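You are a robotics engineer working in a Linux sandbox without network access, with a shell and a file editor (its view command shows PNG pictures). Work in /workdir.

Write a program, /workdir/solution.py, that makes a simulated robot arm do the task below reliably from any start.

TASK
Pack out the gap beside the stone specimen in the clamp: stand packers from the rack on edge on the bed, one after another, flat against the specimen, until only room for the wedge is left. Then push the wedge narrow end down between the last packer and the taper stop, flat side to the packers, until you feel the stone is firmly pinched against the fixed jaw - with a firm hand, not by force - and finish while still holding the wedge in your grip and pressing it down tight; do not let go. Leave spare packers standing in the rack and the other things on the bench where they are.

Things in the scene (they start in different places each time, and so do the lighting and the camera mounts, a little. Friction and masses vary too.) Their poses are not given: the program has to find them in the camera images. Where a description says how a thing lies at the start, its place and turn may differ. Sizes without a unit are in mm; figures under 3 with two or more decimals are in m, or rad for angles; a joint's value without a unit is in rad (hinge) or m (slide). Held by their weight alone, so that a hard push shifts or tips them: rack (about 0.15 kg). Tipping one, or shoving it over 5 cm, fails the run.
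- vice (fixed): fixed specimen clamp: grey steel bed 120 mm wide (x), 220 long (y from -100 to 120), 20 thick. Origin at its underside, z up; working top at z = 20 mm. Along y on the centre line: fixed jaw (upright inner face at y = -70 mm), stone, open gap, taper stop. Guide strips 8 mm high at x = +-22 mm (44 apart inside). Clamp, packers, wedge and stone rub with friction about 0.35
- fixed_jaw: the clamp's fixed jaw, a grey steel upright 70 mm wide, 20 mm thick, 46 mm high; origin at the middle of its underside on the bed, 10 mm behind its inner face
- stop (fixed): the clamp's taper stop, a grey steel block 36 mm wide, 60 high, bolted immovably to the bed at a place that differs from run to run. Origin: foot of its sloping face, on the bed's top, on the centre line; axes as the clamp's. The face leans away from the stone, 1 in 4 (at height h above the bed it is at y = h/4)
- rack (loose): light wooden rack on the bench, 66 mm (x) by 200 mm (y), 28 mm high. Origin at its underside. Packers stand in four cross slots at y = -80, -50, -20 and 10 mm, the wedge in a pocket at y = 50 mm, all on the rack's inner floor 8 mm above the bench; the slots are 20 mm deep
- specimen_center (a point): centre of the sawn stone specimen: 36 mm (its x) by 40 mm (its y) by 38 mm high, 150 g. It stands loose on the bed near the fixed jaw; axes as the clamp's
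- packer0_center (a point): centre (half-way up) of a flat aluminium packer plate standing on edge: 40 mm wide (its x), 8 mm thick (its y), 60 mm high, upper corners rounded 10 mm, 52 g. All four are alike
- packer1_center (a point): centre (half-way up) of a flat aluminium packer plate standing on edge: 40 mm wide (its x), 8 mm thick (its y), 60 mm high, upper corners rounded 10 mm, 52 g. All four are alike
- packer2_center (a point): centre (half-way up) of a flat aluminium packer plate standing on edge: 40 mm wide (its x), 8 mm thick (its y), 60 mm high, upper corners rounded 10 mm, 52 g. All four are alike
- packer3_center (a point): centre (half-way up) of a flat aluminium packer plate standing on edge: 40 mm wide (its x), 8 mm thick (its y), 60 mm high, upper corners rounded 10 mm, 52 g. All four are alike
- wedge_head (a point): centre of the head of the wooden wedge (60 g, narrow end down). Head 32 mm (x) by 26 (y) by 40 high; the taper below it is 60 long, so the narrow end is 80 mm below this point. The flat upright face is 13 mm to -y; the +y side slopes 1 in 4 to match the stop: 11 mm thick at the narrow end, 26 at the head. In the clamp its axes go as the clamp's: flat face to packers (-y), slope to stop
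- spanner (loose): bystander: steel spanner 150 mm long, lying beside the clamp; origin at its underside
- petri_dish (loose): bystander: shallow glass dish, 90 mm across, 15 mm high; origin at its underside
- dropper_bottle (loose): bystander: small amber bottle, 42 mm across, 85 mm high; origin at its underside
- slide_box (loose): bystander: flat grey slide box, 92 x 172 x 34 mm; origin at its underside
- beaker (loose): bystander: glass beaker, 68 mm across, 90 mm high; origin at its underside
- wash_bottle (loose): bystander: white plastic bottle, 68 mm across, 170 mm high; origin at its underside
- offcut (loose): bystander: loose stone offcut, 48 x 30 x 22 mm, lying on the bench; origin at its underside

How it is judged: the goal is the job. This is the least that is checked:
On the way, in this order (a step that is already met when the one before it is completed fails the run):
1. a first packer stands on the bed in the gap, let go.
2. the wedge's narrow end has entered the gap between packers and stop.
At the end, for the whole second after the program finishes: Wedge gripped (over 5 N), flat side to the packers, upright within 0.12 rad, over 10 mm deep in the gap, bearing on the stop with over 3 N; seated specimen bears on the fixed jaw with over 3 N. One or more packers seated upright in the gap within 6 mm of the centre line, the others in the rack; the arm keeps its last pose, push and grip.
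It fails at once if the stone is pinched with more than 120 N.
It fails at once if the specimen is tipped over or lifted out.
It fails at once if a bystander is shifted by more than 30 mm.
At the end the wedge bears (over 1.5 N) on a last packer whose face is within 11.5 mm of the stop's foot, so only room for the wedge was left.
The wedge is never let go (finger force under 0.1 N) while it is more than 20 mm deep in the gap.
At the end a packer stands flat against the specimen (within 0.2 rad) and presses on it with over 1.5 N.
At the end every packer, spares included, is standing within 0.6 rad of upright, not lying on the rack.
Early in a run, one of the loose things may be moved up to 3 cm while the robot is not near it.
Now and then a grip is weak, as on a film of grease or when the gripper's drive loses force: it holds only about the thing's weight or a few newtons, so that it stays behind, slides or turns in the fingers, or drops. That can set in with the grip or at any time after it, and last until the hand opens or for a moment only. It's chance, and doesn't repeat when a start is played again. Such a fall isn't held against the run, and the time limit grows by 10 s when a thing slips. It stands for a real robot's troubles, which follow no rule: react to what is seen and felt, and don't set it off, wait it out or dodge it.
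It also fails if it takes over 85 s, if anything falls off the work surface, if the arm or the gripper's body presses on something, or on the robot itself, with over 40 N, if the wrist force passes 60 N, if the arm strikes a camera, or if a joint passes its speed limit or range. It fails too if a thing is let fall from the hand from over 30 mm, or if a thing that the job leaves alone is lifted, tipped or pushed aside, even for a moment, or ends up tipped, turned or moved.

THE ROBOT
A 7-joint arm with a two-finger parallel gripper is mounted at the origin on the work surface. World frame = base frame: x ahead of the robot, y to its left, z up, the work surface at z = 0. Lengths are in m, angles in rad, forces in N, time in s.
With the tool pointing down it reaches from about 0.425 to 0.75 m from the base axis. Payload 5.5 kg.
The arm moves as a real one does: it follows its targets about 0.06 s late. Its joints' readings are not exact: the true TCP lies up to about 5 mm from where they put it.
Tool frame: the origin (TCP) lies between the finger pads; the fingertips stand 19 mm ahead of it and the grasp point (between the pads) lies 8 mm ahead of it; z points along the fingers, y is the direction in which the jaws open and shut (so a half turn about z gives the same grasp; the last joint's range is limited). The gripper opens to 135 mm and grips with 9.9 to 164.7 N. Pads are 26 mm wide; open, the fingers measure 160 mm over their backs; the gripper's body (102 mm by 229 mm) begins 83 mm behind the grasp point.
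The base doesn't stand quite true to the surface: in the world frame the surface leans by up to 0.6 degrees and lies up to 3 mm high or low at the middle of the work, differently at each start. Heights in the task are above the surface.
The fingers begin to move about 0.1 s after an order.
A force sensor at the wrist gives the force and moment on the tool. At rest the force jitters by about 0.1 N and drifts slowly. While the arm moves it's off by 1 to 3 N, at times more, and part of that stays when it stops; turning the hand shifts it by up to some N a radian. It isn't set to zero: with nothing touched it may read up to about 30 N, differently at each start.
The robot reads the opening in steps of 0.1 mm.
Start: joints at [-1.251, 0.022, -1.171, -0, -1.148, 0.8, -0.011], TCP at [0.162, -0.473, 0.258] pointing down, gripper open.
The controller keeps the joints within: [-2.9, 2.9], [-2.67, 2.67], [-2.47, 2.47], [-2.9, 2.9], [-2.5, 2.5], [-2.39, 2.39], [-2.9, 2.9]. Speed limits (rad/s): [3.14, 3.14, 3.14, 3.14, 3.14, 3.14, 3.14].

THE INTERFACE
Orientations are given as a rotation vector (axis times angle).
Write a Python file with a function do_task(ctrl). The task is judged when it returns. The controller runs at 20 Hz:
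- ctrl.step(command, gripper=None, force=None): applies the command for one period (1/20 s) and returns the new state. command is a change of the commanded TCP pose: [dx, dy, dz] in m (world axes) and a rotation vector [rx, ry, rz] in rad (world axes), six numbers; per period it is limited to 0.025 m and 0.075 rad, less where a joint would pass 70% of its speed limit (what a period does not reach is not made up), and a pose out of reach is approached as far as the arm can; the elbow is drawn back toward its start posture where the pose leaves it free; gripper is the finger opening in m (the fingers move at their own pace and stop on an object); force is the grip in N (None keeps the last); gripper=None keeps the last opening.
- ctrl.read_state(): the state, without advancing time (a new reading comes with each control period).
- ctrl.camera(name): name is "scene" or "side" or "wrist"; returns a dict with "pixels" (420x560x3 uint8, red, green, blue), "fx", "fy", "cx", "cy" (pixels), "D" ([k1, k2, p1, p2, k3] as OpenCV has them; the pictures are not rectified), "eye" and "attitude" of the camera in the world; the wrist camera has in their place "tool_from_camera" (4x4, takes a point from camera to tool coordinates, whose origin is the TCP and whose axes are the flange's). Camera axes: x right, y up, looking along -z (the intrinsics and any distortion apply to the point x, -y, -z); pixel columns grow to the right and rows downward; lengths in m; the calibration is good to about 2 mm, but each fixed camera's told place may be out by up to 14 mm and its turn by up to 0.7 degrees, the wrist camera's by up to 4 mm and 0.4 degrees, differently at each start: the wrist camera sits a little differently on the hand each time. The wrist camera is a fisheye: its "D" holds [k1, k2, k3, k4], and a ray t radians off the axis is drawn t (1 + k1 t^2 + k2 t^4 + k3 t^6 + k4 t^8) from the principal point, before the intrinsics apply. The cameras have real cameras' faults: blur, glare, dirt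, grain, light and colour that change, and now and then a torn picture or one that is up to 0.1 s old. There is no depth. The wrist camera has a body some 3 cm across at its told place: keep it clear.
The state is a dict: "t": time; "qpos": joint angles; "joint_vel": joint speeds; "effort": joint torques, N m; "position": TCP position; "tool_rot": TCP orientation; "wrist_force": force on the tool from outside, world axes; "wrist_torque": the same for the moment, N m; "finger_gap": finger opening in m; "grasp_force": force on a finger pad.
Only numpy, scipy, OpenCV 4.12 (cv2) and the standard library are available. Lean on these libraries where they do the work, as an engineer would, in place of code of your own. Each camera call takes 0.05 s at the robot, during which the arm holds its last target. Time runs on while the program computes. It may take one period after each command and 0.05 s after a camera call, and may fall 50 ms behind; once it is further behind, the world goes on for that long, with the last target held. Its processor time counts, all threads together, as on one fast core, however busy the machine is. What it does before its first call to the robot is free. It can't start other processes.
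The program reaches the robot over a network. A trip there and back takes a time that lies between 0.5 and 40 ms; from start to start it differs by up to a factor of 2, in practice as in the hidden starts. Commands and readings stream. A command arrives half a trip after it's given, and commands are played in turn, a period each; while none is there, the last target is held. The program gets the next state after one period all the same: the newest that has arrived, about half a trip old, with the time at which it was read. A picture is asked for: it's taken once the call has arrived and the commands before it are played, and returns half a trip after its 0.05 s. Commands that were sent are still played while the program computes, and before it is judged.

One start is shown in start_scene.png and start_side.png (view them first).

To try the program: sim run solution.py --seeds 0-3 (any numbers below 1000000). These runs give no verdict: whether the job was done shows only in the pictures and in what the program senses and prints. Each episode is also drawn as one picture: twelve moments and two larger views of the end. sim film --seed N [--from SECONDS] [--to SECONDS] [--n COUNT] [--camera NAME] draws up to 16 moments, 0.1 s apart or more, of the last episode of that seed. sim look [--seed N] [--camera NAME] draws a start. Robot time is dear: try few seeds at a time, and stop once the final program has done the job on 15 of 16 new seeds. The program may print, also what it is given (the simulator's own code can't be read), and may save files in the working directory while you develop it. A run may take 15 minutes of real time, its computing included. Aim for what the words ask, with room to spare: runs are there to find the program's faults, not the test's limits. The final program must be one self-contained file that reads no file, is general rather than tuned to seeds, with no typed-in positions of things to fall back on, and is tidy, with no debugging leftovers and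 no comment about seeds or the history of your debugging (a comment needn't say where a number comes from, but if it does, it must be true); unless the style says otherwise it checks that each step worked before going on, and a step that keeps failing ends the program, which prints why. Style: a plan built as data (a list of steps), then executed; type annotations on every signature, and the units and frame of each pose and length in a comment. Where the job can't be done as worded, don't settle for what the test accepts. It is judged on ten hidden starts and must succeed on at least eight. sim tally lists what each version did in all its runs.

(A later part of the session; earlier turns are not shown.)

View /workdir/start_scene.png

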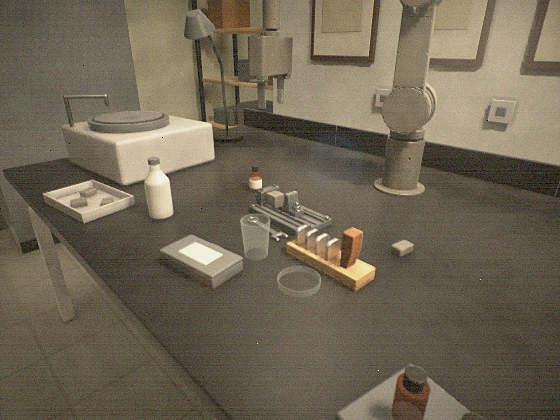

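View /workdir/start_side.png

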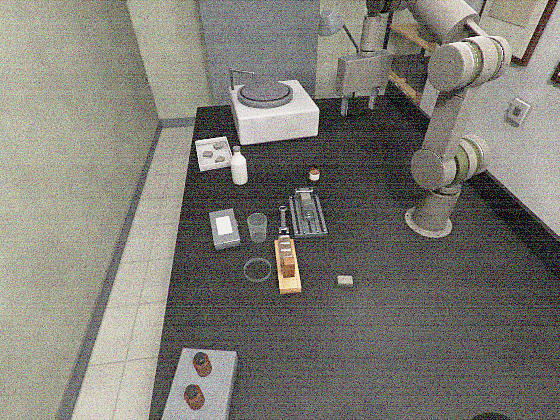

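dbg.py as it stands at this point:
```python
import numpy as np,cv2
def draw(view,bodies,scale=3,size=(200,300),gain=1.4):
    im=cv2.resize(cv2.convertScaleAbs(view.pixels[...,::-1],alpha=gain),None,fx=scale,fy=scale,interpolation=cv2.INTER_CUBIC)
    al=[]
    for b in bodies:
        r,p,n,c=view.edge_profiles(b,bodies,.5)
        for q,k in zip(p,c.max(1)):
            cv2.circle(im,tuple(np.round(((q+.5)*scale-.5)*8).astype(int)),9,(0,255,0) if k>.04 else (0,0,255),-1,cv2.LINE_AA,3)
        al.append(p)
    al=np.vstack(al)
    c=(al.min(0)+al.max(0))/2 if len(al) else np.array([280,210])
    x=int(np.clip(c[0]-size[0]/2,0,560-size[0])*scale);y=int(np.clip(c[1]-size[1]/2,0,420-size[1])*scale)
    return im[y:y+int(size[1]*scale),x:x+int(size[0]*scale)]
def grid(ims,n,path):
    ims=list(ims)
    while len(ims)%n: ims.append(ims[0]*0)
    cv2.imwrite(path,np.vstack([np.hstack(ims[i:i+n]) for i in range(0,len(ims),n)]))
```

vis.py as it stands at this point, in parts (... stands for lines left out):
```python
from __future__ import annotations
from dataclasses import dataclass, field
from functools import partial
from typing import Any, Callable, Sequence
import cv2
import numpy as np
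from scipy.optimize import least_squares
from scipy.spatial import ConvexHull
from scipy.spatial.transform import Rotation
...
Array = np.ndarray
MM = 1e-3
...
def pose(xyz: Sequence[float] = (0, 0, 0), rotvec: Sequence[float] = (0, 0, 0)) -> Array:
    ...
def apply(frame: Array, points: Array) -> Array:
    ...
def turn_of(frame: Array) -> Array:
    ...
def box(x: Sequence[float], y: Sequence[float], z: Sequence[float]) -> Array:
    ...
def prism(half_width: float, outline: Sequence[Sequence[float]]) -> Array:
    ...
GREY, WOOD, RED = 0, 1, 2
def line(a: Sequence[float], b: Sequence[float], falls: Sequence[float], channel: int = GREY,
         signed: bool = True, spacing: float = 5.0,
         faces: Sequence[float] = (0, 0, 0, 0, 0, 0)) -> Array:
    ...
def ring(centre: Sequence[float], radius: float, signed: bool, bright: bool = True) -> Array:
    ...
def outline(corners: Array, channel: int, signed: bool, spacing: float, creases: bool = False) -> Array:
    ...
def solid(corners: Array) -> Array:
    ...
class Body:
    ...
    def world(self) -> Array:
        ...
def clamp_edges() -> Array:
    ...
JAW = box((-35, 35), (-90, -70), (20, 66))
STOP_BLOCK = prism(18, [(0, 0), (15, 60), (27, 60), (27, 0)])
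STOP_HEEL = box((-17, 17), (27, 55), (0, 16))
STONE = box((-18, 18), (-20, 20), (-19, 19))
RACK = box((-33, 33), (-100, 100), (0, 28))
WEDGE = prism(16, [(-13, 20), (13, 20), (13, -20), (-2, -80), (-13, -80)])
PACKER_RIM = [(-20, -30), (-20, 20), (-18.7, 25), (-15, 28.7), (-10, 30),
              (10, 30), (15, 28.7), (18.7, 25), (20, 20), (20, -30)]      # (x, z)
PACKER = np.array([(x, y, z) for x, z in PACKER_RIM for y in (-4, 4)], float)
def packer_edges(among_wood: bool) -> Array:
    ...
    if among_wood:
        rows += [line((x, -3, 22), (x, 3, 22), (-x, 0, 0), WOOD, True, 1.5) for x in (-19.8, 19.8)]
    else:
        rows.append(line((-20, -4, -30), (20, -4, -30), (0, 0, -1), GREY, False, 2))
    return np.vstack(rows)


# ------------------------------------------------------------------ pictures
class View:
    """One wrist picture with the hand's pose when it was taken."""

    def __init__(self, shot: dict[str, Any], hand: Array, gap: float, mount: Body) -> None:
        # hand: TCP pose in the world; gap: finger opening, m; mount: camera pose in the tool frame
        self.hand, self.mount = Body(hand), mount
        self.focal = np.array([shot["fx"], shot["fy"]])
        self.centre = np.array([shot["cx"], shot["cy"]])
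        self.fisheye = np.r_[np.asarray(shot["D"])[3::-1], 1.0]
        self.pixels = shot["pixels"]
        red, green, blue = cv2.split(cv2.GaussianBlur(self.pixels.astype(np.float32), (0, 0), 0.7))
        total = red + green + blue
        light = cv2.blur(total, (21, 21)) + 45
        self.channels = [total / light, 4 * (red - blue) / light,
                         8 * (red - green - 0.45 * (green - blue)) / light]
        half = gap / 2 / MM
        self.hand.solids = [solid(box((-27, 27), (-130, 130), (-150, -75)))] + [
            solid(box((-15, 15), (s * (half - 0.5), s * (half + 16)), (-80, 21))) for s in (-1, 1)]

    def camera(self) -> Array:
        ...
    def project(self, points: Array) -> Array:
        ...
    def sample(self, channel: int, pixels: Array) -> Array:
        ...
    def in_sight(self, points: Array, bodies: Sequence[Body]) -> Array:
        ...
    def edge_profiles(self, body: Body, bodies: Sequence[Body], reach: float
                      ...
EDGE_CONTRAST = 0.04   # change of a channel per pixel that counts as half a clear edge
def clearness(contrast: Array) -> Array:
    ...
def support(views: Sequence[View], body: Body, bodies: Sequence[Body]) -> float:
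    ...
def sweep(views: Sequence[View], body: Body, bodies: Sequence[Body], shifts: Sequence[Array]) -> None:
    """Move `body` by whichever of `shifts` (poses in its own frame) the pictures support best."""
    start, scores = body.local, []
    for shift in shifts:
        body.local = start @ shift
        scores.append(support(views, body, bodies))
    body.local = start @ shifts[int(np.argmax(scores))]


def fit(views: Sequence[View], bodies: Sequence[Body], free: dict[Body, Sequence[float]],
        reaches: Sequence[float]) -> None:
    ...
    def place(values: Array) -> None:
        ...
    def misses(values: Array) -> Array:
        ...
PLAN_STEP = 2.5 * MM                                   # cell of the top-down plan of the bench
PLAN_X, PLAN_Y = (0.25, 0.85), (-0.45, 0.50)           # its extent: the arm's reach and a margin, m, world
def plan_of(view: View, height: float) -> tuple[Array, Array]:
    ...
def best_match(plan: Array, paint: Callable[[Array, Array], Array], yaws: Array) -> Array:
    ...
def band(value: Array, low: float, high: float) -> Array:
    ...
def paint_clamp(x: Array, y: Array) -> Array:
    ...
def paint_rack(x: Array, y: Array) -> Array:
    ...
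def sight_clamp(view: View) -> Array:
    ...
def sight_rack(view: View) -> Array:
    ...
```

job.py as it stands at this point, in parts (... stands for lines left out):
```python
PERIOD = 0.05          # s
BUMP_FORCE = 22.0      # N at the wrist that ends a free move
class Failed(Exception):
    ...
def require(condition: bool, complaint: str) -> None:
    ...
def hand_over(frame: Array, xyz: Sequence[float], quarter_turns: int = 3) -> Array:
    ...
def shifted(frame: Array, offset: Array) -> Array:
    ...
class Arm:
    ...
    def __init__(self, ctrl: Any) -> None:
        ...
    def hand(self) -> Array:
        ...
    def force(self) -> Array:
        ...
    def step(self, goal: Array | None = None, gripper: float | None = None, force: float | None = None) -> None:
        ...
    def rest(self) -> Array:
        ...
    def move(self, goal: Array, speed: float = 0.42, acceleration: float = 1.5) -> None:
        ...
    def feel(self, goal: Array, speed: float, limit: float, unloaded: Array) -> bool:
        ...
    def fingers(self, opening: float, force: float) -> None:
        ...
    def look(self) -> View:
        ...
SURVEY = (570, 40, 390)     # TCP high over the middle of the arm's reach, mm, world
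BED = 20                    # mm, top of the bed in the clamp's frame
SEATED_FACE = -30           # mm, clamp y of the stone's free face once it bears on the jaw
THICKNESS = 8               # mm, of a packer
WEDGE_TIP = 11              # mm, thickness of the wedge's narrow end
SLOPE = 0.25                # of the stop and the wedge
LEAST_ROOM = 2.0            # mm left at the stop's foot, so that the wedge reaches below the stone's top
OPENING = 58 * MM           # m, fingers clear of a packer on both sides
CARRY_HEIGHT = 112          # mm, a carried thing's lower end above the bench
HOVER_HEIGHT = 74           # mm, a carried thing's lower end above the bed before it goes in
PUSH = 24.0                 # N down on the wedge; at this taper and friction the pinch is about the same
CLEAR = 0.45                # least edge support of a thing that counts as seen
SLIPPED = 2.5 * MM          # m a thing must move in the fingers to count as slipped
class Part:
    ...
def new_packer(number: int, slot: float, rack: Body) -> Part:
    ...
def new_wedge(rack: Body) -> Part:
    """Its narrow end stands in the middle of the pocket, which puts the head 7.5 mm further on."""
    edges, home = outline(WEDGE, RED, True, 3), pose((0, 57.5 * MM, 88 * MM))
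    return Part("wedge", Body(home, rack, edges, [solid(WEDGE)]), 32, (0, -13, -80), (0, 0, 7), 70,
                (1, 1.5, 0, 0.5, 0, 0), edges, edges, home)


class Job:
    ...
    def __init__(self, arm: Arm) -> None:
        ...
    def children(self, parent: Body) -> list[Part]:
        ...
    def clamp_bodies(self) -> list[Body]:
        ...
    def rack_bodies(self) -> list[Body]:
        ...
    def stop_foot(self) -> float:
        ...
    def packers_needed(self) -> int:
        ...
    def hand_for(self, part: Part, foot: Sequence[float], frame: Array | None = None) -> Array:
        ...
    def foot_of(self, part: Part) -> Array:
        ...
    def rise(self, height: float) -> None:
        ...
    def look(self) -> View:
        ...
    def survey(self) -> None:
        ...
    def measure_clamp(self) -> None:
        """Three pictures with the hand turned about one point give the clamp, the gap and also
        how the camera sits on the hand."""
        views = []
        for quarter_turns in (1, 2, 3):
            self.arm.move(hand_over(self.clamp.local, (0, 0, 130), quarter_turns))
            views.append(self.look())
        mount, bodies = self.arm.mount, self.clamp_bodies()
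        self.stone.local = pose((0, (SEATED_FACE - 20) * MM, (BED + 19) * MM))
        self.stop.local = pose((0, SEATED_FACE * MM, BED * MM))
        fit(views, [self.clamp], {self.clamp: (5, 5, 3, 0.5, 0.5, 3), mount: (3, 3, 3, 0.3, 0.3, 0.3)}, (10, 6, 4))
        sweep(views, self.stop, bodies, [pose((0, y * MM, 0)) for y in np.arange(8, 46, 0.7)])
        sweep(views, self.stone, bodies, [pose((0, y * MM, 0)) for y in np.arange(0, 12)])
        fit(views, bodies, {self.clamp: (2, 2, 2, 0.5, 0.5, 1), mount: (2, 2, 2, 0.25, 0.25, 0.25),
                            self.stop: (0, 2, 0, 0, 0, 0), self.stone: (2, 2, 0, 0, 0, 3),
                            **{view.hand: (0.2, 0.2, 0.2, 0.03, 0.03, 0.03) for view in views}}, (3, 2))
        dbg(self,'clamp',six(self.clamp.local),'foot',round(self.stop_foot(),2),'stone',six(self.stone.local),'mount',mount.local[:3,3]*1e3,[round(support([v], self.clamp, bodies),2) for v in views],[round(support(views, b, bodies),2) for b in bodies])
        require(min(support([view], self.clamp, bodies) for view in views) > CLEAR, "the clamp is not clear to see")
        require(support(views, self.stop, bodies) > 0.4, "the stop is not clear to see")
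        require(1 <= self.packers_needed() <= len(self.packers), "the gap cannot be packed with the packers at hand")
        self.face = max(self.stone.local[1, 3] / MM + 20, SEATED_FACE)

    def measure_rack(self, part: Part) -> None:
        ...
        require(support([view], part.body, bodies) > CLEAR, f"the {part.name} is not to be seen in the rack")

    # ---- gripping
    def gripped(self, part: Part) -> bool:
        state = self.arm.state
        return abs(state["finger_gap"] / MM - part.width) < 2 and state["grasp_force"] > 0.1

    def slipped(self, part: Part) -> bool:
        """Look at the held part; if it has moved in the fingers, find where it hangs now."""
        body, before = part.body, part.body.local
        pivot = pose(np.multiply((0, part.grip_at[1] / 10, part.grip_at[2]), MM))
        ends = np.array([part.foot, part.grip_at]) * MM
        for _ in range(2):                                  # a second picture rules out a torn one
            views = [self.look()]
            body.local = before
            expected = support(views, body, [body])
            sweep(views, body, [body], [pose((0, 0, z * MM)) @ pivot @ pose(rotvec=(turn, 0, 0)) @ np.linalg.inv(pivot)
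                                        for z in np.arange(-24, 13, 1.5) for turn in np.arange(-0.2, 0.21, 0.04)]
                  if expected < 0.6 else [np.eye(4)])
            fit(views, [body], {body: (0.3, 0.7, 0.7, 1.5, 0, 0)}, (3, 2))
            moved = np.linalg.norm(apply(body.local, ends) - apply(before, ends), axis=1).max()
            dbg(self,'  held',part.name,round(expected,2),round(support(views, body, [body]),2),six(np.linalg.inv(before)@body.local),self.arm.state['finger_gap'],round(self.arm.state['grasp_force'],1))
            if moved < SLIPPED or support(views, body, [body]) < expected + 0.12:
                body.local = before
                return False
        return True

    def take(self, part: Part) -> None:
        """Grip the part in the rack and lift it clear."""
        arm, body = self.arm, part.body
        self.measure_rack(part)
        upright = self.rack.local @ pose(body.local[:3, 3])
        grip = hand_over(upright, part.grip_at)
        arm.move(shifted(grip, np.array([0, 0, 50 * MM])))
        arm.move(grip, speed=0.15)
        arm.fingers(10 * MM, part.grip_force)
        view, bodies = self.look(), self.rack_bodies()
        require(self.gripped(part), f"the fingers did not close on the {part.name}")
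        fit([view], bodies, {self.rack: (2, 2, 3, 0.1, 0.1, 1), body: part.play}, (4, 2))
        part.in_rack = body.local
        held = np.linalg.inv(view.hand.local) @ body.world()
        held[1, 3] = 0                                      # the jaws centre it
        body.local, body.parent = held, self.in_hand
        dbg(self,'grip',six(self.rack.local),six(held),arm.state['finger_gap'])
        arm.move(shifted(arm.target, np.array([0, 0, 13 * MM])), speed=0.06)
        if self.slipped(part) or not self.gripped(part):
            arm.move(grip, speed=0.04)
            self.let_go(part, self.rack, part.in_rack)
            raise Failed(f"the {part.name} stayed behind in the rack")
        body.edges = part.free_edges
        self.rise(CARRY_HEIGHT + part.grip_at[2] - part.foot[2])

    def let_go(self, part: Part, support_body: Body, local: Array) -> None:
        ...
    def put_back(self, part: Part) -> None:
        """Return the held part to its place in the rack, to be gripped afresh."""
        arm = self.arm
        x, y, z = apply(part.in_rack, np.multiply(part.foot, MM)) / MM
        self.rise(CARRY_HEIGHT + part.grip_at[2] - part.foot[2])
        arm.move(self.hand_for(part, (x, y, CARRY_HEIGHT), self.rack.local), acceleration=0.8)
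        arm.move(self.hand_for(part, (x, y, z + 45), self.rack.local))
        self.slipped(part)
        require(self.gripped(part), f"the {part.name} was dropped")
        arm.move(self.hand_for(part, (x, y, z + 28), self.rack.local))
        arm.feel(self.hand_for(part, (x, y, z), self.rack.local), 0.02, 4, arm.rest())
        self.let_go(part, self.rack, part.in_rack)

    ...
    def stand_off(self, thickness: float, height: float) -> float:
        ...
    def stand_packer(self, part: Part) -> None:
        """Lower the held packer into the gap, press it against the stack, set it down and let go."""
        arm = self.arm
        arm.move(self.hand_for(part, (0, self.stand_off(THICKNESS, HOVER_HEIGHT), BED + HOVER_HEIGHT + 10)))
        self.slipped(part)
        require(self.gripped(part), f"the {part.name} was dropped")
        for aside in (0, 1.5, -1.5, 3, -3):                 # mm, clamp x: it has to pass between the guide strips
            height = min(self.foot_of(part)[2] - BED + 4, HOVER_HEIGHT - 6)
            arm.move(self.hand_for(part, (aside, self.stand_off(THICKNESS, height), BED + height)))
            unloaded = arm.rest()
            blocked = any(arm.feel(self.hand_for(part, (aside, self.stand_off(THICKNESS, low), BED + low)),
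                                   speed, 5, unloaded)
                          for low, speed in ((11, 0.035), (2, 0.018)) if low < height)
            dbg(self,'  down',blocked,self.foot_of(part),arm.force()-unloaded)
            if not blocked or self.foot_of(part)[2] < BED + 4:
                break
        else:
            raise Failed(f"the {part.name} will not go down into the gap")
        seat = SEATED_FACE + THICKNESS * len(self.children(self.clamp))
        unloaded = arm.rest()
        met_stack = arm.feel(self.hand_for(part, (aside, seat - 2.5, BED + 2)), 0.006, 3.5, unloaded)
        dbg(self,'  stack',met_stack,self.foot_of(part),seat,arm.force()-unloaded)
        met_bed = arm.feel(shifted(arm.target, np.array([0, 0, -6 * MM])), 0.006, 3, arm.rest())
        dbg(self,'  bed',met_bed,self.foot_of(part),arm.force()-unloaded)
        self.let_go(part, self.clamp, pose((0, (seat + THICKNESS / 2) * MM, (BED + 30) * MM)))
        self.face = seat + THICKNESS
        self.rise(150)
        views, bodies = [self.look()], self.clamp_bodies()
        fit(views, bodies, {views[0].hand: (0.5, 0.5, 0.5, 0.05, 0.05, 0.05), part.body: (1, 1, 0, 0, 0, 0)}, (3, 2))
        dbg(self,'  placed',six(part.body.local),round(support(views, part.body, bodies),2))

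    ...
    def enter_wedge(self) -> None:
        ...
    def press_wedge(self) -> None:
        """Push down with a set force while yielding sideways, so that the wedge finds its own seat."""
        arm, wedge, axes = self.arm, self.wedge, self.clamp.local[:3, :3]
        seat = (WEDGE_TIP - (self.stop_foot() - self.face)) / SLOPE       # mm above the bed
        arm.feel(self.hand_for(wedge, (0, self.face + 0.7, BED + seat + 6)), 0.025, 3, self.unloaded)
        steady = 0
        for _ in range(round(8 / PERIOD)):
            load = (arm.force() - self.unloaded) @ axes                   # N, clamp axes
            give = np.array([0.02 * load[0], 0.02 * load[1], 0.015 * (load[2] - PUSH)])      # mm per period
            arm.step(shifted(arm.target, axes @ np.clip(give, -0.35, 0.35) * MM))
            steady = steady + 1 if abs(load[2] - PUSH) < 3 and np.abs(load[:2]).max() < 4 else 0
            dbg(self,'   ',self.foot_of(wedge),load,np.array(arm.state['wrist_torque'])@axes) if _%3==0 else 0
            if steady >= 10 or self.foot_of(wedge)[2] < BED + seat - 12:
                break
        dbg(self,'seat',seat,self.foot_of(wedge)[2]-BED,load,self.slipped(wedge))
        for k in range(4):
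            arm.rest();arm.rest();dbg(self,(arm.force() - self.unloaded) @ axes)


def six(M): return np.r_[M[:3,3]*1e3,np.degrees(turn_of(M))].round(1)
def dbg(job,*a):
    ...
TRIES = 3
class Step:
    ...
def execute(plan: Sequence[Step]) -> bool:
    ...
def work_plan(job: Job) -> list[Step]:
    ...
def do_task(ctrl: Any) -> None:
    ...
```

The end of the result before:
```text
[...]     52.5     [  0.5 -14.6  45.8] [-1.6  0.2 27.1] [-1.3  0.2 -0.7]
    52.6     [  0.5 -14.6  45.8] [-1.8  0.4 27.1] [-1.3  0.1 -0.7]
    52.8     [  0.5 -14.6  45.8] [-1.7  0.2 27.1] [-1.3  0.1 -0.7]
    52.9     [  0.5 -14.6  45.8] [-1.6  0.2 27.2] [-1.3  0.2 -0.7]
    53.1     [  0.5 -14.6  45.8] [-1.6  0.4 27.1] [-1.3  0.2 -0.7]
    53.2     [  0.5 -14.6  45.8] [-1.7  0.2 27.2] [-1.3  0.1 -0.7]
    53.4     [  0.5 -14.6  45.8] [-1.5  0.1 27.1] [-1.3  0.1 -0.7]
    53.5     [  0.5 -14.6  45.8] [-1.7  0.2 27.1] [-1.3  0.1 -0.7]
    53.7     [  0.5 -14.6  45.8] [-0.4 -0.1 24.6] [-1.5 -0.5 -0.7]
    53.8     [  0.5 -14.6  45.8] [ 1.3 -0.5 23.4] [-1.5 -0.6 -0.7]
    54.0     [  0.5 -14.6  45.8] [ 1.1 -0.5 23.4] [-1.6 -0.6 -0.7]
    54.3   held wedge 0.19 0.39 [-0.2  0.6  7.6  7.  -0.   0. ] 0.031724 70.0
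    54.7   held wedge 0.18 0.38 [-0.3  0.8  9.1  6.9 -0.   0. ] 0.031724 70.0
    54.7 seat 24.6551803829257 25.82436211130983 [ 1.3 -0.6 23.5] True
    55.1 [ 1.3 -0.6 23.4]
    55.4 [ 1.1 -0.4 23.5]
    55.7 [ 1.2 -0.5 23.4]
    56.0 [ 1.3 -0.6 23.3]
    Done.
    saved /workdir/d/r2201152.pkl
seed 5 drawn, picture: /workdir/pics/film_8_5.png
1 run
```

```bash
cd /workdir; cat > t.py <<'E'
from vis import *
from dbg import *
import pickle,time
np.set_printoptions(suppress=True,linewidth=200,precision=2)
ims=[];ch=[]
rec,_=pickle.load(open('d/r2201152.pkl','rb'))
M0=rec[2][2]['tool_from_camera'].copy();mount=Body(M0.copy())
V=[View(c,pose(s['position'],s['tool_rot']),s['finger_gap'],mount) for n,s,c in rec]
clamp=Body(sight_clamp(V[1]),None,clamp_edges(),[solid(JAW)])
fit([V[1]],[clamp],{clamp:(5,5,2,.1,.1,3)},[5,3])
fit(V[2:5],[clamp],{clamp:(5,5,3,.5,.5,3),mount:(3,3,3,.3,.3,.3)},[10,6,4,2])
H=pose((-.0009,0,.0081),np.radians([126.9,-127.1,-.5]))
for i in range(len(V)):print(i,round(rec[i][1]['t'],1),end='; ')
for i in (16,17,19,21):
    b=Body(H,V[i].hand,outline(WEDGE,RED,True,3),[solid(WEDGE)])
    ims.append(draw(V[i],[b],scale=3.5,size=(120,150)))
    for k,l in ((1,ch),(2,pl:=globals().setdefault('c2',[]))):
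        l.append(cv2.resize(cv2.cvtColor(np.clip(V[i].channels[k][185:335,220:340]*150+60,0,255).astype(np.uint8),cv2.COLOR_GRAY2BGR),ims[0].shape[1::-1]))
grid(ims+ch+c2,4,'pics/z.png')
E
python3 t.py
```

View /workdir/pics/z.png

View /workdir/pics/film_8_5.png

```text
0 0.1; 1 2.9; 2 5.9; 3 7.9; 4 10.3; 5 12.9; 6 14.8; 7 15.7; 8 18.3; 9 24.2; 10 26.5; 11 28.4; 12 29.3; 13 31.8; 14 37.7; 15 39.9; 16 41.7; 17 42.6; 18 43.0; 19 45.7; 20 54.3; 21 54.7;
```

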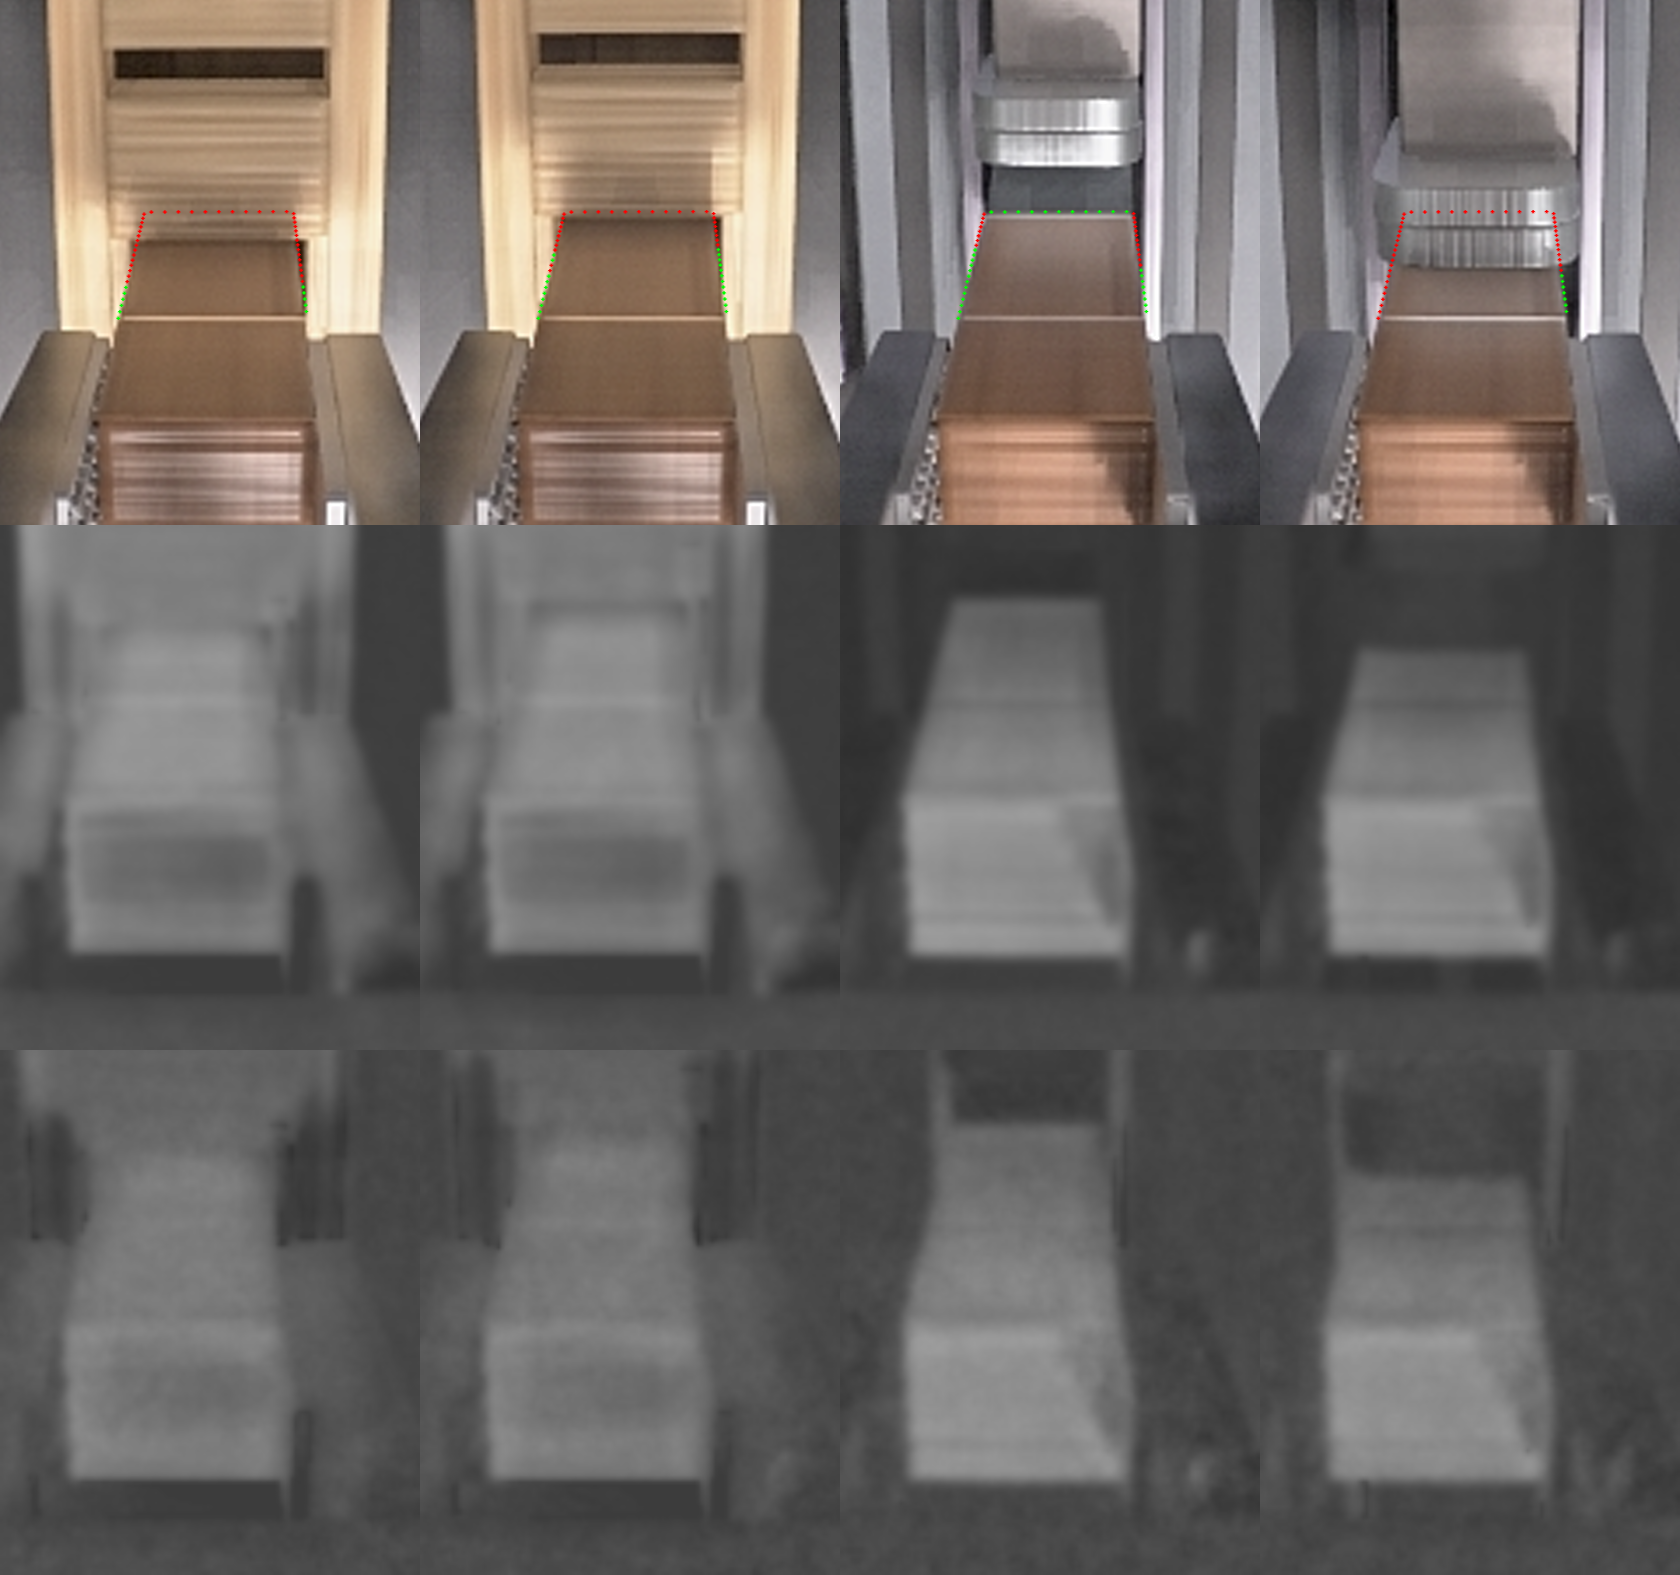

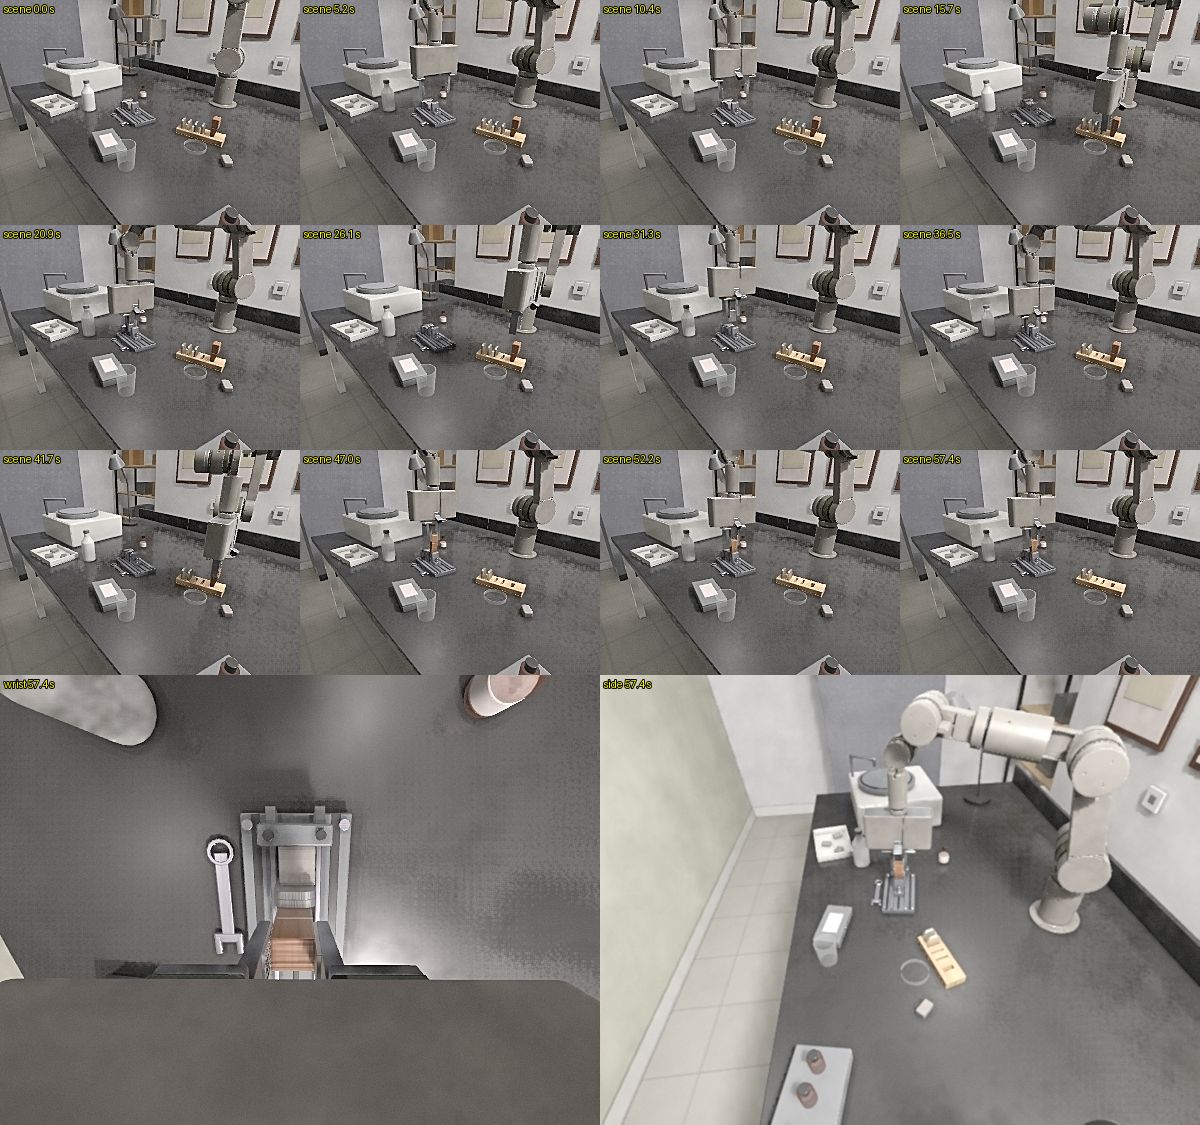

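```bash
cd /workdir; python3 - <<'E'
s=open('vis.py').read()
s=s.replace("box((-27, 27), (-130, 130), (-150, -75))","box((-23, 23), (-130, 130), (-150, -75))").replace("s * (half - 0.5)","s * (half + 0.3)")
s=s.replace('''# ------------------------------------------------------------------ pictures''','''def held_wedge_edges() -> Array:
    """The lines across the wedge that show between the fingers: its narrow end, both sides of the
    bright seam under its head, and the front and back of its top."""
    lines = [(-13, -80, -1, WOOD, True), (-13, -21.6, -1, GREY, True), (-13, -18.4, 1, GREY, True),
             (-13, 20, -1, GREY, False), (13, 20, 1, RED, True)]
    return np.vstack([line((-14, y, z), (14, y, z), (0, 0, falls), channel, signed, 2)
                      for y, z, falls, channel, signed in lines])


# ------------------------------------------------------------------ pictures''')
open('vis.py','w').write(s)
s=open('job.py').read()
s=s.replace("(1, 1.5, 0, 0.5, 0, 0), edges, edges, home)","(1, 1.5, 0, 0.5, 0, 0), edges, held_wedge_edges(), home)")
s=s.replace("        dbg(self,'grip'","        if part is self.wedge:\n            body.edges = part.free_edges\n        dbg(self,'grip'")
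a=s.index("    def slipped"); b=s.index("    def take")
t=s[a:b].replace("[body], [pose","bodies, [pose").replace("body, [body])","body, bodies)").replace("expected < 0.6","expected < 0.5").replace("        for _ in range(2):","        bodies = [body, self.rack, *self.clamp_bodies()]\n        for _ in range(2):")
s=s[:a]+t+s[b:]
s=s.replace("abs(load[2] - PUSH) < 3 and np.abs(load[:2]).max() < 4","abs(load[2] - PUSH) < 6 and np.abs(load[:2]).max() < 5").replace("0.015 * (load","0.012 * (load")
s=s.replace("if _%3==0 else 0","if _%6==0 else 0").replace("range(4):\n            arm.rest()","range(1):\n            arm.rest()")
open('job.py','w').write(s)
E
cat vis.py job.py rec.py > dev.py; sim run dev.py --seeds 10-13
```

```text
seed 10: ran (39.09 s, 1.43 s of it while the program computed)
  peaks (forces smoothed over 0.04 s; joint_speed as a share of its limit): {'wrist_N': 24.73, 'joint_speed': 0.45}
  printed:
    2.8 survey [ 600.4 -180.4   -1.2   -0.     0.   -14.1] [552.9 262.   -0.9   0.    0.    8.3] 0.7829069086613573 0.5119649257233485
    10.3 clamp [ 597.4 -175.1   -2.7    0.1    0.6  -14.2] foot -14.16 stone [  1.5 -49.1  39.    0.    0.   -0.3] mount [  95.8    8.3 -177.1] [0.83, 0.8, 0.82] [0.82, 0.7, 0.65]
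    13.1 rack [550.7 267.    1.   -0.1   0.4   8.7] [ 0.5  9.6 38.   0.   0.   0. ] [0.53, 0.7, 0.72, 0.71, 0.69, 0.69]
    15.0 grip [550.2 267.3   0.   -0.2   0.5   8.6] [   9.1    0.    17.9  127.2 -127.2   -0.2] 0.039654999999999996
    15.9   held packer 1 0.6 0.6 [-0.1 -0.   0.1 -0.1 -0.  -0. ] 0.039654999999999996 40.0
    18.5   held packer 1 0.72 0.73 [-0.1  0.1  0.   0.2  0.  -0. ] 0.039654999999999996 40.0
    21.6   down False [  0.1 -28.1  22.4] [ 0.5 -0.  -0.3]
    22.3   stack True [ -0.1 -30.4  22.3] -30 [1.3 2.9 1.1]
    23.1   bed True [  0.8 -30.4  20.5] [-2.2  6.1 13.7]
    24.6   placed [  0.3 -25.9  50.    0.    0.    0. ] 0.81
    27.1 rack [551.6 267.3   0.6   0.    0.3   8.2] [-0.5 58.5 88.  -0.2  0.   0. ] [0.67, 0.71, 0.71, 0.7, 0.71]
    28.8 grip [550.9 267.5   0.9  -0.    0.4   8.5] [  -0.3    0.     6.6  126.6 -127.3   -0.7] 0.031724
    29.9   held wedge 0.83 0.83 [-0.   0.6 -0.7 -0.3 -0.  -0. ] 0.031724 70.0
    32.6   held wedge 0.72 0.73 [-0.   0.3 -0.  -0.2 -0.  -0. ] 0.031724 70.0
    35.4     [  0.9 -21.4  41.1] [ 0.1  0.2 -0.2] [-0.3  0.4 -0.8]
    35.7     [  0.6 -21.7  38.4] [ 0.3 -5.4  4.1] [-1.4  0.4 -0.8]
    36.0     [  0.5 -22.2  36.3] [ 0.2 -4.9  3.6] [-1.7  0.4 -0.7]
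    36.3     [  0.5 -22.5  35. ] [-0.2 -4.6  6. ] [-1.3  0.6 -0.6]
    36.6     [  0.6 -22.7  34.5] [-1.2 -2.6 13.8] [-0.6  1.  -0.4]
    36.9     [  0.7 -22.8  34.3] [-2.3 -1.1 22.4] [-0.2  1.3 -0.3]
    37.2     [  0.7 -22.8  34.3] [-1.2 -0.7 25.2] [-0.1  0.9 -0.3]
    37.5   held wedge 0.77 0.78 [-0.   0.4 -0.  -0.1 -0.  -0. ] 0.031724 70.0
    37.5 seat 12.62901634050921 14.258154451885808 [-1.2 -0.7 25.2] False
    37.8 [-1.2 -0.3 25.7]
    Done.
    saved /workdir/d/r2202120.pkl
seed 11: ran (77.43 s, 2.73 s of it while the program computed)
  peaks (forces smoothed over 0.04 s; joint_speed as a share of its limit): {'wrist_N': 33.53, 'joint_speed': 0.45}
  printed:
    2.9 survey [ 591.5 -263.4   -4.9    0.    -0.   -19.2] [444.9 101.   -2.   -0.    0.   -7.6] 0.8112525143273918 0.6856216841298366
    10.3 clamp [ 588.3 -265.6   -5.7   -0.1   -0.3  -19.2] foot 1.88 stone [ -1.4 -48.6  39.    0.    0.    0.2] mount [  96.6    4.9 -176.4] [0.84, 0.8, 0.8] [0.81, 0.57, 0.62]
    13.0 rack [440.8  98.6  -4.7   0.1   0.2  -7.7] [-0.4  9.5 38.   0.   0.   0. ] [0.57, 0.64, 0.64, 0.66, 0.55, 0.64]
    14.9 grip [441.   99.2  -6.7   0.1   0.1  -7.7] [   8.8    0.    19.7  127.2 -127.1    0. ] 0.039552
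    15.8   held packer 1 0.44 0.6 [ 0.1  1.8 -0.2  6.4  0.  -0. ] 0.039552 40.0
    16.2   held packer 1 0.42 0.61 [ 0.2  1.9 -0.2  6.5  0.  -0. ] 0.039552 40.0
    'take packer 1': the packer 1 stayed behind in the rack; trying again.
    18.8 rack [440.6  98.4  -4.9  -0.1   0.2  -7.7] [ 0.4 10.4 38.   0.   0.   0. ] [0.56, 0.66, 0.64, 0.67, 0.57, 0.67]
    20.7 grip [440.7  99.   -6.8  -0.1   0.2  -7.6] [   8.6    0.    19.5  127.2 -127.3   -0.1] 0.039552
    21.6   held packer 1 0.59 0.6 [ 0.1  0.1  0.3  0.5 -0.  -0. ] 0.039552 40.0
    24.3   held packer 1 0.59 0.63 [ 0.1 -0.5 -0.1 -0.5 -0.   0. ] 0.039552 40.0
    27.3   down True [  0.3 -26.8  23.7] [-1.3  1.9 16.4]
    28.1   stack True [  0.1 -29.7  23.8] -30 [4.6 6.3 0.8]
    28.7   bed True [  0.3 -29.8  23.6] [-0.6  8.9 13.9]
    30.3   placed [  0.4 -25.6  50.    0.    0.    0. ] 0.8
    32.5 rack [444.3 120.4  -4.9   0.3  -0.1  -7.5] [  0.1 -20.2  38.    0.    0.    0. ] [0.34, -0.41, -0.17, 0.0, 0.16]
    'take packer 2': the rack is not clear to see; trying again.
    33.7 rack [440.6  98.5  -3.6  -0.4   0.3  -7.7] [  0.5 -20.2  38.    0.    0.    0. ] [0.58, 0.67, 0.67, 0.64, 0.64]
    35.7 grip [440.4  98.4  -5.2  -0.5   0.3  -7.5] [  10.1    0.    19.3  126.9 -127.3   -0.2] 0.039552
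    36.7   held packer 2 0.6 0.6 [ 0.1 -0.   0.   0.2 -0.  -0. ] 0.039552 40.0
    39.3   held packer 2 0.74 0.75 [ 0.2  0.1 -0.1  0.3 -0.   0. ] 0.039552 40.0
    42.3   down False [  0.2 -20.1  22.4] [-0.  -0.3 -0.2]
    43.0   stack True [ -0.1 -22.3  21.9] -22 [2.1 5.6 9.8]
    43.6   bed True [  0.2 -22.3  21.8] [-3.1  9.8 23.5]
    45.2   placed [ -0.1 -17.4  50.    0.    0.    0. ] 0.71
    47.5 rack [440.5  98.3  -4.4  -0.7   0.2  -8. ] [  0.1 -50.4  38.    0.    0.    0. ] [0.76, 0.71, 0.71, 0.64]
    49.5 grip [441.1  97.8  -4.4  -0.7   0.2  -8. ] [  10.     0.    17.6  127.2 -127.1    0.1] 0.039552
    50.4   held packer 3 0.6 0.6 [ 0.2 -0.1  0.1  0.4  0.   0. ] 0.039552 40.0
    53.0   held packer 3 0.74 0.76 [ 0.2  0.2 -0.2  0.8 -0.   0. ] 0.039552 40.0
    56.0   down True [  0.3 -12.   22.9] [-1.6  1.3 10.6]
    56.8   stack True [  0.2 -14.8  23. ] -14 [4.7 5.3 1.1]
    57.4   bed True [  0.3 -14.7  22.8] [-0.4  8.  14.8]
    58.9   placed [ 0.6 -9.8 50.   0.   0.   0. ] 0.71
    61.3 rack [440.7  98.3  -3.4  -0.6   0.3  -7.8] [-0.2 57.1 88.  -0.1  0.   0. ] [0.66, 0.66, 0.68]
    63.1 grip [440.8 100.4  -2.1  -0.7   0.3  -7.8] [  -0.5    0.     5.9  127.2 -127.    -0.2] 0.031724
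    64.0   held wedge 0.66 0.69 [ 0.  -0.1  0.2  1.3  0.  -0. ] 0.031724 70.0
    66.8   held wedge 0.7 0.71 [ 0.  -0.2  0.   0.7  0.  -0. ] 0.031724 70.0
    69.3     [ 0.8 -5.6 44.8] [ 0.2 -7.7  4. ] [-1.9  0.1 -0.1]
    69.6     [ 0.8 -5.8 44.8] [ 0.4 -2.9  0.1] [-0.6 -0.1 -0.1]
    69.9     [ 0.8 -5.9 44.1] [ 0.7 -5.1  3. ] [-1.5  0.1 -0.1]
    70.2     [ 0.7 -6.4 42. ] [ 0.3 -3.6  1.6] [-0.9 -0.1 -0.2]
    70.5     [ 0.5 -6.9 40.5] [ 0.  -3.2  2. ] [-0.9 -0.  -0.1]
    70.8     [ 0.4 -7.3 38.9] [ 0.2 -4.   3. ] [-0.9 -0.1 -0.2]
    71.1     [ 0.4 -7.6 37.9] [-0.3 -3.2  7.7] [-0.4  0.2 -0.2]
    71.4     [ 0.4 -7.7 37.7] [-2.7 -1.  19. ] [ 0.1  0.8 -0.2]
    71.7     [ 0.5 -7.7 37.6] [-3.9 -0.2 27.8] [ 0.3  1.1 -0.2]
    72.0     [ 0.5 -7.7 37.6] [-3.8  0.2 32.2] [ 0.3  1.  -0.2]
    72.3     [ 0.5 -7.7 37.5] [-2.9 -0.2 32.5] [ 0.3  0.8 -0.2]
    72.6     [ 0.5 -7.7 37.5] [-2.7 -0.3 32.4] [ 0.3  0.8 -0.3]
    72.9     [ 0.5 -7.7 37.5] [-2.7 -0.3 32.4] [ 0.3  0.8 -0.3]
    73.2     [ 0.5 -7.7 37.5] [-1.7 -0.7 34.3] [ 0.2  0.5 -0.3]
    73.5     [ 0.5 -7.7 37.5] [-0.2 -0.8 34.2] [ 0.2  0.1 -0.3]
    73.8     [ 0.5 -7.7 37.5] [ 0.6 -0.8 34.1] [ 0.2 -0.2 -0.3]
    74.1     [ 0.5 -7.7 37.5] [ 1.2 -1.  33.9] [ 0.9 -0.4 -0.3]
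    74.4     [ 0.5 -7.7 37.5] [ 1.8  2.9 32. ] [ 1.  -0.5 -0.3]
    74.7     [ 0.5 -7.7 37.5] [ 1.8  2.9 31.9] [ 1.1 -0.5 -0.3]
    75.0     [ 0.5 -7.7 37.5] [ 1.7  2.9 31.9] [ 1.1 -0.5 -0.3]
    75.3     [ 0.5 -7.7 37.5] [ 1.2  2.9 24.2] [ 1.  -0.3 -0.3]
    75.8   held wedge 0.69 0.72 [-0.   0.1  0.   1.3  0.  -0. ] 0.031724 70.0
    75.8 seat 12.499138657936843 17.504832133339256 [ 1.2  3.  22.7] False
    76.1 [ 1.3  3.  22.3]
    Done.
    saved /workdir/d/r2202462.pkl
seed 12: ran (39.99 s, 1.35 s of it while the program computed)
  peaks (forces smoothed over 0.04 s; joint_speed as a share of its limit): {'wrist_N': 25.26, 'joint_speed': 0.45}
  printed:
    2.8 survey [ 411.6 -123.4    2.9   -0.    -0.   -13.3] [514.5 231.4   0.6  -0.   -0.   -8.8] 0.8013682292277393 0.7679805904114482
    9.7 clamp [ 412.6 -121.3    2.1   -0.3   -0.2  -13.2] foot -12.3 stone [ -1.2 -45.   39.    0.    0.   -0.3] mount [  92.6    6.  -176.2] [0.83, 0.81, 0.81] [0.81, 0.4, 0.66]
    12.2 rack [515.1 233.8   2.3  -0.6  -0.1  -8.7] [ 0.5  9.5 38.   0.   0.   0. ] [0.75, 0.7, 0.64, 0.65, 0.69, 0.67]
    14.1 grip [514.6 233.6   0.8  -0.6  -0.1  -8.7] [   9.7    0.    19.3  127.2 -127.2   -0.1] 0.039552
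    15.1   held packer 1 0.51 0.52 [-0.1  0.2  0.2  0.5  0.  -0. ] 0.039552 40.0
    17.6   held packer 1 0.64 0.65 [-0.   0.1 -0.   0.6 -0.  -0. ] 0.039552 40.0
    20.5   down False [  0.1 -23.8  22.4] [ 0.4  0.1 -0.4]
    22.1   stack True [  1.  -30.2  22.5] -30 [3.  5.7 0.6]
    22.9   bed True [ -0.2 -30.1  19.9] [-0.3  3.8 12.5]
    24.4   placed [ -0.3 -25.5  50.    0.    0.    0. ] 0.81
    26.7 rack [515.9 233.7   1.8  -0.5  -0.3  -8.7] [ 0.2 58.2 88.   0.3  0.   0. ] [0.74, 0.68, 0.64, 0.68, 0.65]
    28.4 grip [515.5 233.8   1.2  -0.5  -0.2  -8.7] [  -0.7    0.     7.5 -127.1  127.    -0.6] 0.031724
    29.5   held wedge 0.68 0.7 [ 0.  -0.6  0.5  0.2 -0.   0. ] 0.031724 70.0
    32.1   held wedge 0.68 0.7 [ 0.  -0.6  0.6 -0.3 -0.   0. ] 0.031724 70.0
    35.1     [  0.8 -20.8  32.7] [-0.1  6.3  1.2] [1.2 0.3 0.9]
    35.4     [  0.6 -20.8  31.3] [-0.5  6.2  1.7] [1.1 0.4 0.9]
    35.7     [  0.7 -20.8  29.7] [-0.2  6.5  2. ] [1.1 0.3 0.9]
    36.0     [  0.7 -20.8  28.3] [-0.7  4.7  4.3] [0.3 0.5 0.9]
    36.3     [  0.9 -21.   27.7] [-2.2 -4.  14.7] [-1.6  0.9  1. ]
    36.6     [  1.  -21.1  27.3] [-2.3 -9.3 20.2] [-2.7  0.7  0.9]
    36.9     [  1.1 -21.2  27.1] [ -2.4 -11.3  23.3] [-2.1  0.7  0.9]
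    37.2     [  1.1 -21.5  26.1] [ 0.3 -3.4 15.2] [-1.1  0.5  1. ]
    37.5     [  1.1 -21.8  25.6] [ 0.2 -2.  14.8] [-0.7  0.3  1. ]
    37.8     [  1.1 -21.8  25.5] [-1.1 -0.4 22.4] [-0.3  0.6  1. ]
    38.1     [  1.1 -21.8  25.4] [-1.6 -0.4 25.4] [-0.5  0.7  1. ]
    38.4   held wedge 0.56 0.62 [ 0.  -0.6  0.6  1.1 -0.   0. ] 0.031724 70.0
    38.4 seat 5.193391325558032 5.402677000556121 [-1.6 -0.4 25.4] False
    38.7 [-1.6 -0.5 26.2]
    Done.
    saved /workdir/d/r2202139.pkl
seed 13: ran (70.4 s, 2.39 s of it while the program computed)
  peaks (forces smoothed over 0.04 s; joint_speed as a share of its limit): {'wrist_N': 30.86, 'joint_speed': 0.45}
  printed:
    2.9 survey [ 604.2 -182.3   -0.8   -0.     0.    -9.9] [397.  336.6   2.2   0.    0.   -2.7] 0.8214937913021563 0.581339806796124
    10.4 clamp [ 605.5 -184.6   -1.3    0.1    0.3   -9.9] foot 2.51 stone [ -1.9 -48.5  39.    0.    0.   -0.3] mount [  94.2    5.  -175.8] [0.84, 0.83, 0.77] [0.81, 0.57, 0.62]
    13.6 rack [397.6 333.1   4.1  -0.1   0.5  -2.4] [ 0.4  9.6 38.   0.   0.   0. ] [0.55, 0.63, 0.66, 0.68, 0.74, 0.7]
    15.5 grip [397.4 333.1   2.8  -0.2   0.4  -2.4] [   9.7    0.    19.1  127.2 -127.2   -0.2] 0.039552
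    16.5   held packer 1 0.48 0.49 [-0.1  2.7  4.7  9.1 -0.   0. ] 0.039552 40.0
    19.7   held packer 1 0.66 0.67 [-0.1  0.1 -0.2  0.2  0.  -0. ] 0.039552 40.0
    22.8   down False [  0.1 -26.8  22.4] [ 0.2  0.1 -0.6]
    23.6   stack True [ -0.8 -30.2  21.3] -30 [0.6 5.3 1.7]
    24.2   bed True [ -0.6 -30.2  21.1] [-1.6  7.2 11.7]
    25.7   placed [ -0.5 -25.   50.    0.    0.    0. ] 0.73
    28.5 rack [397.8 333.2   4.3  -0.3   0.4  -2.5] [ -0.5 -20.5  38.    0.    0.    0. ] [0.73, 0.72, 0.69, 0.73, 0.61]
    30.5 grip [397.4 333.3   2.4  -0.2   0.4  -2.3] [   9.     0.    19.8  127.  -127.4    0.1] 0.039552
    31.5   held packer 2 0.51 0.51 [-0.2 -0.1  0.1  0.2 -0.  -0. ] 0.039552 40.0
    34.5   held packer 2 0.63 0.63 [-0.1 -0.2 -0.1 -0.   0.   0. ] 0.039552 40.0
    37.5   down False [  0.1 -20.5  22.4] [-0.   0.1 -0.5]
    38.1   stack True [ -0.1 -21.9  22.3] -22 [1.1 6.  1.9]
    38.9   bed True [  0.4 -21.9  20.8] [-0.6  9.2 13.5]
    40.4   placed [  0.1 -16.9  50.    0.    0.    0. ] 0.58
    43.2 rack [397.7 333.2   4.4  -0.2   0.5  -2.3] [ -0.8 -50.3  38.    0.    0.    0. ] [0.56, 0.72, 0.74, 0.7]
    45.2 grip [397.8 333.1   3.   -0.2   0.5  -2.4] [   9.9    0.    19.2  127.3 -127.    -0.1] 0.039449
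    46.1   held packer 3 0.51 0.53 [-0.1 -0.2  0.   0.5 -0.   0. ] 0.039449 40.0
    49.1   held packer 3 0.38 0.64 [-0.1  0.7 -6.2  2.2  0.  -0. ] 0.039346 40.0
    49.5   held packer 3 0.34 0.55 [-0.1  0.7 -6.2  2.2  0.  -0. ] 0.039346 40.0
    52.7   down False [  0.  -13.   22.4] [ 0.  -0.1 -0.5]
    53.2   stack True [ -0.2 -14.2  22.3] -14 [0.8 5.6 1.8]
    53.9   bed True [  0.5 -14.3  21.3] [-1.1  8.3  6.8]
    55.5   placed [ 0.2 -9.  50.   0.   0.   0. ] 0.66
    58.2 rack [397.6 333.3   5.   -0.2   0.5  -2.2] [ 0.3 57.4 88.  -0.3  0.   0. ] [0.56, 0.73, 0.7]
    60.0 grip [397.5 333.1   3.2  -0.3   0.5  -2.3] [  -1.     0.     8.8  127.2 -126.9   -0.4] 0.031724
    61.0   held wedge 0.79 0.8 [-0.   0.2 -0.2  0.1  0.   0. ] 0.031724 70.0
    64.1   held wedge 0.68 0.69 [-0.   0.2 -0.2 -0.   0.   0. ] 0.031724 70.0
    67.1     [ 0.9 -5.4 38.5] [ 0.3 -0.1  0.1] [0.3 0.  0.3]
    67.4     [ 0.5 -5.4 35.3] [ 0.2 -1.1  0.5] [-0.6  0.   0.3]
    67.7     [ 0.2 -5.9 33.5] [ 0.7 -3.5  2.3] [-0.7  0.2  0.3]
    68.0     [ 0.4 -6.  33.2] [-1.8 -1.4 13.3] [0.  1.  0.4]
    68.3     [ 0.5 -6.  33.1] [-4.  -0.3 24.2] [0.3 1.3 0.4]
    68.8   held wedge 0.63 0.66 [-0.   0.1 -0.2  0.7  0.   0. ] 0.031724 69.9
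    68.8 seat 9.944221222927304 12.981697608112562 [-3.2 -0.1 29.3] False
    69.1 [-4.9  0.3 31. ]
    Done.
    saved /workdir/d/r2202387.pkl
seed 10 drawn, picture: /workdir/pics/film_12_10.png
seed 11 drawn, picture: /workdir/pics/film_12_11.png
seed 12 drawn, picture: /workdir/pics/film_12_12.png
seed 13 drawn, picture: /workdir/pics/film_12_13.png
4 run
```

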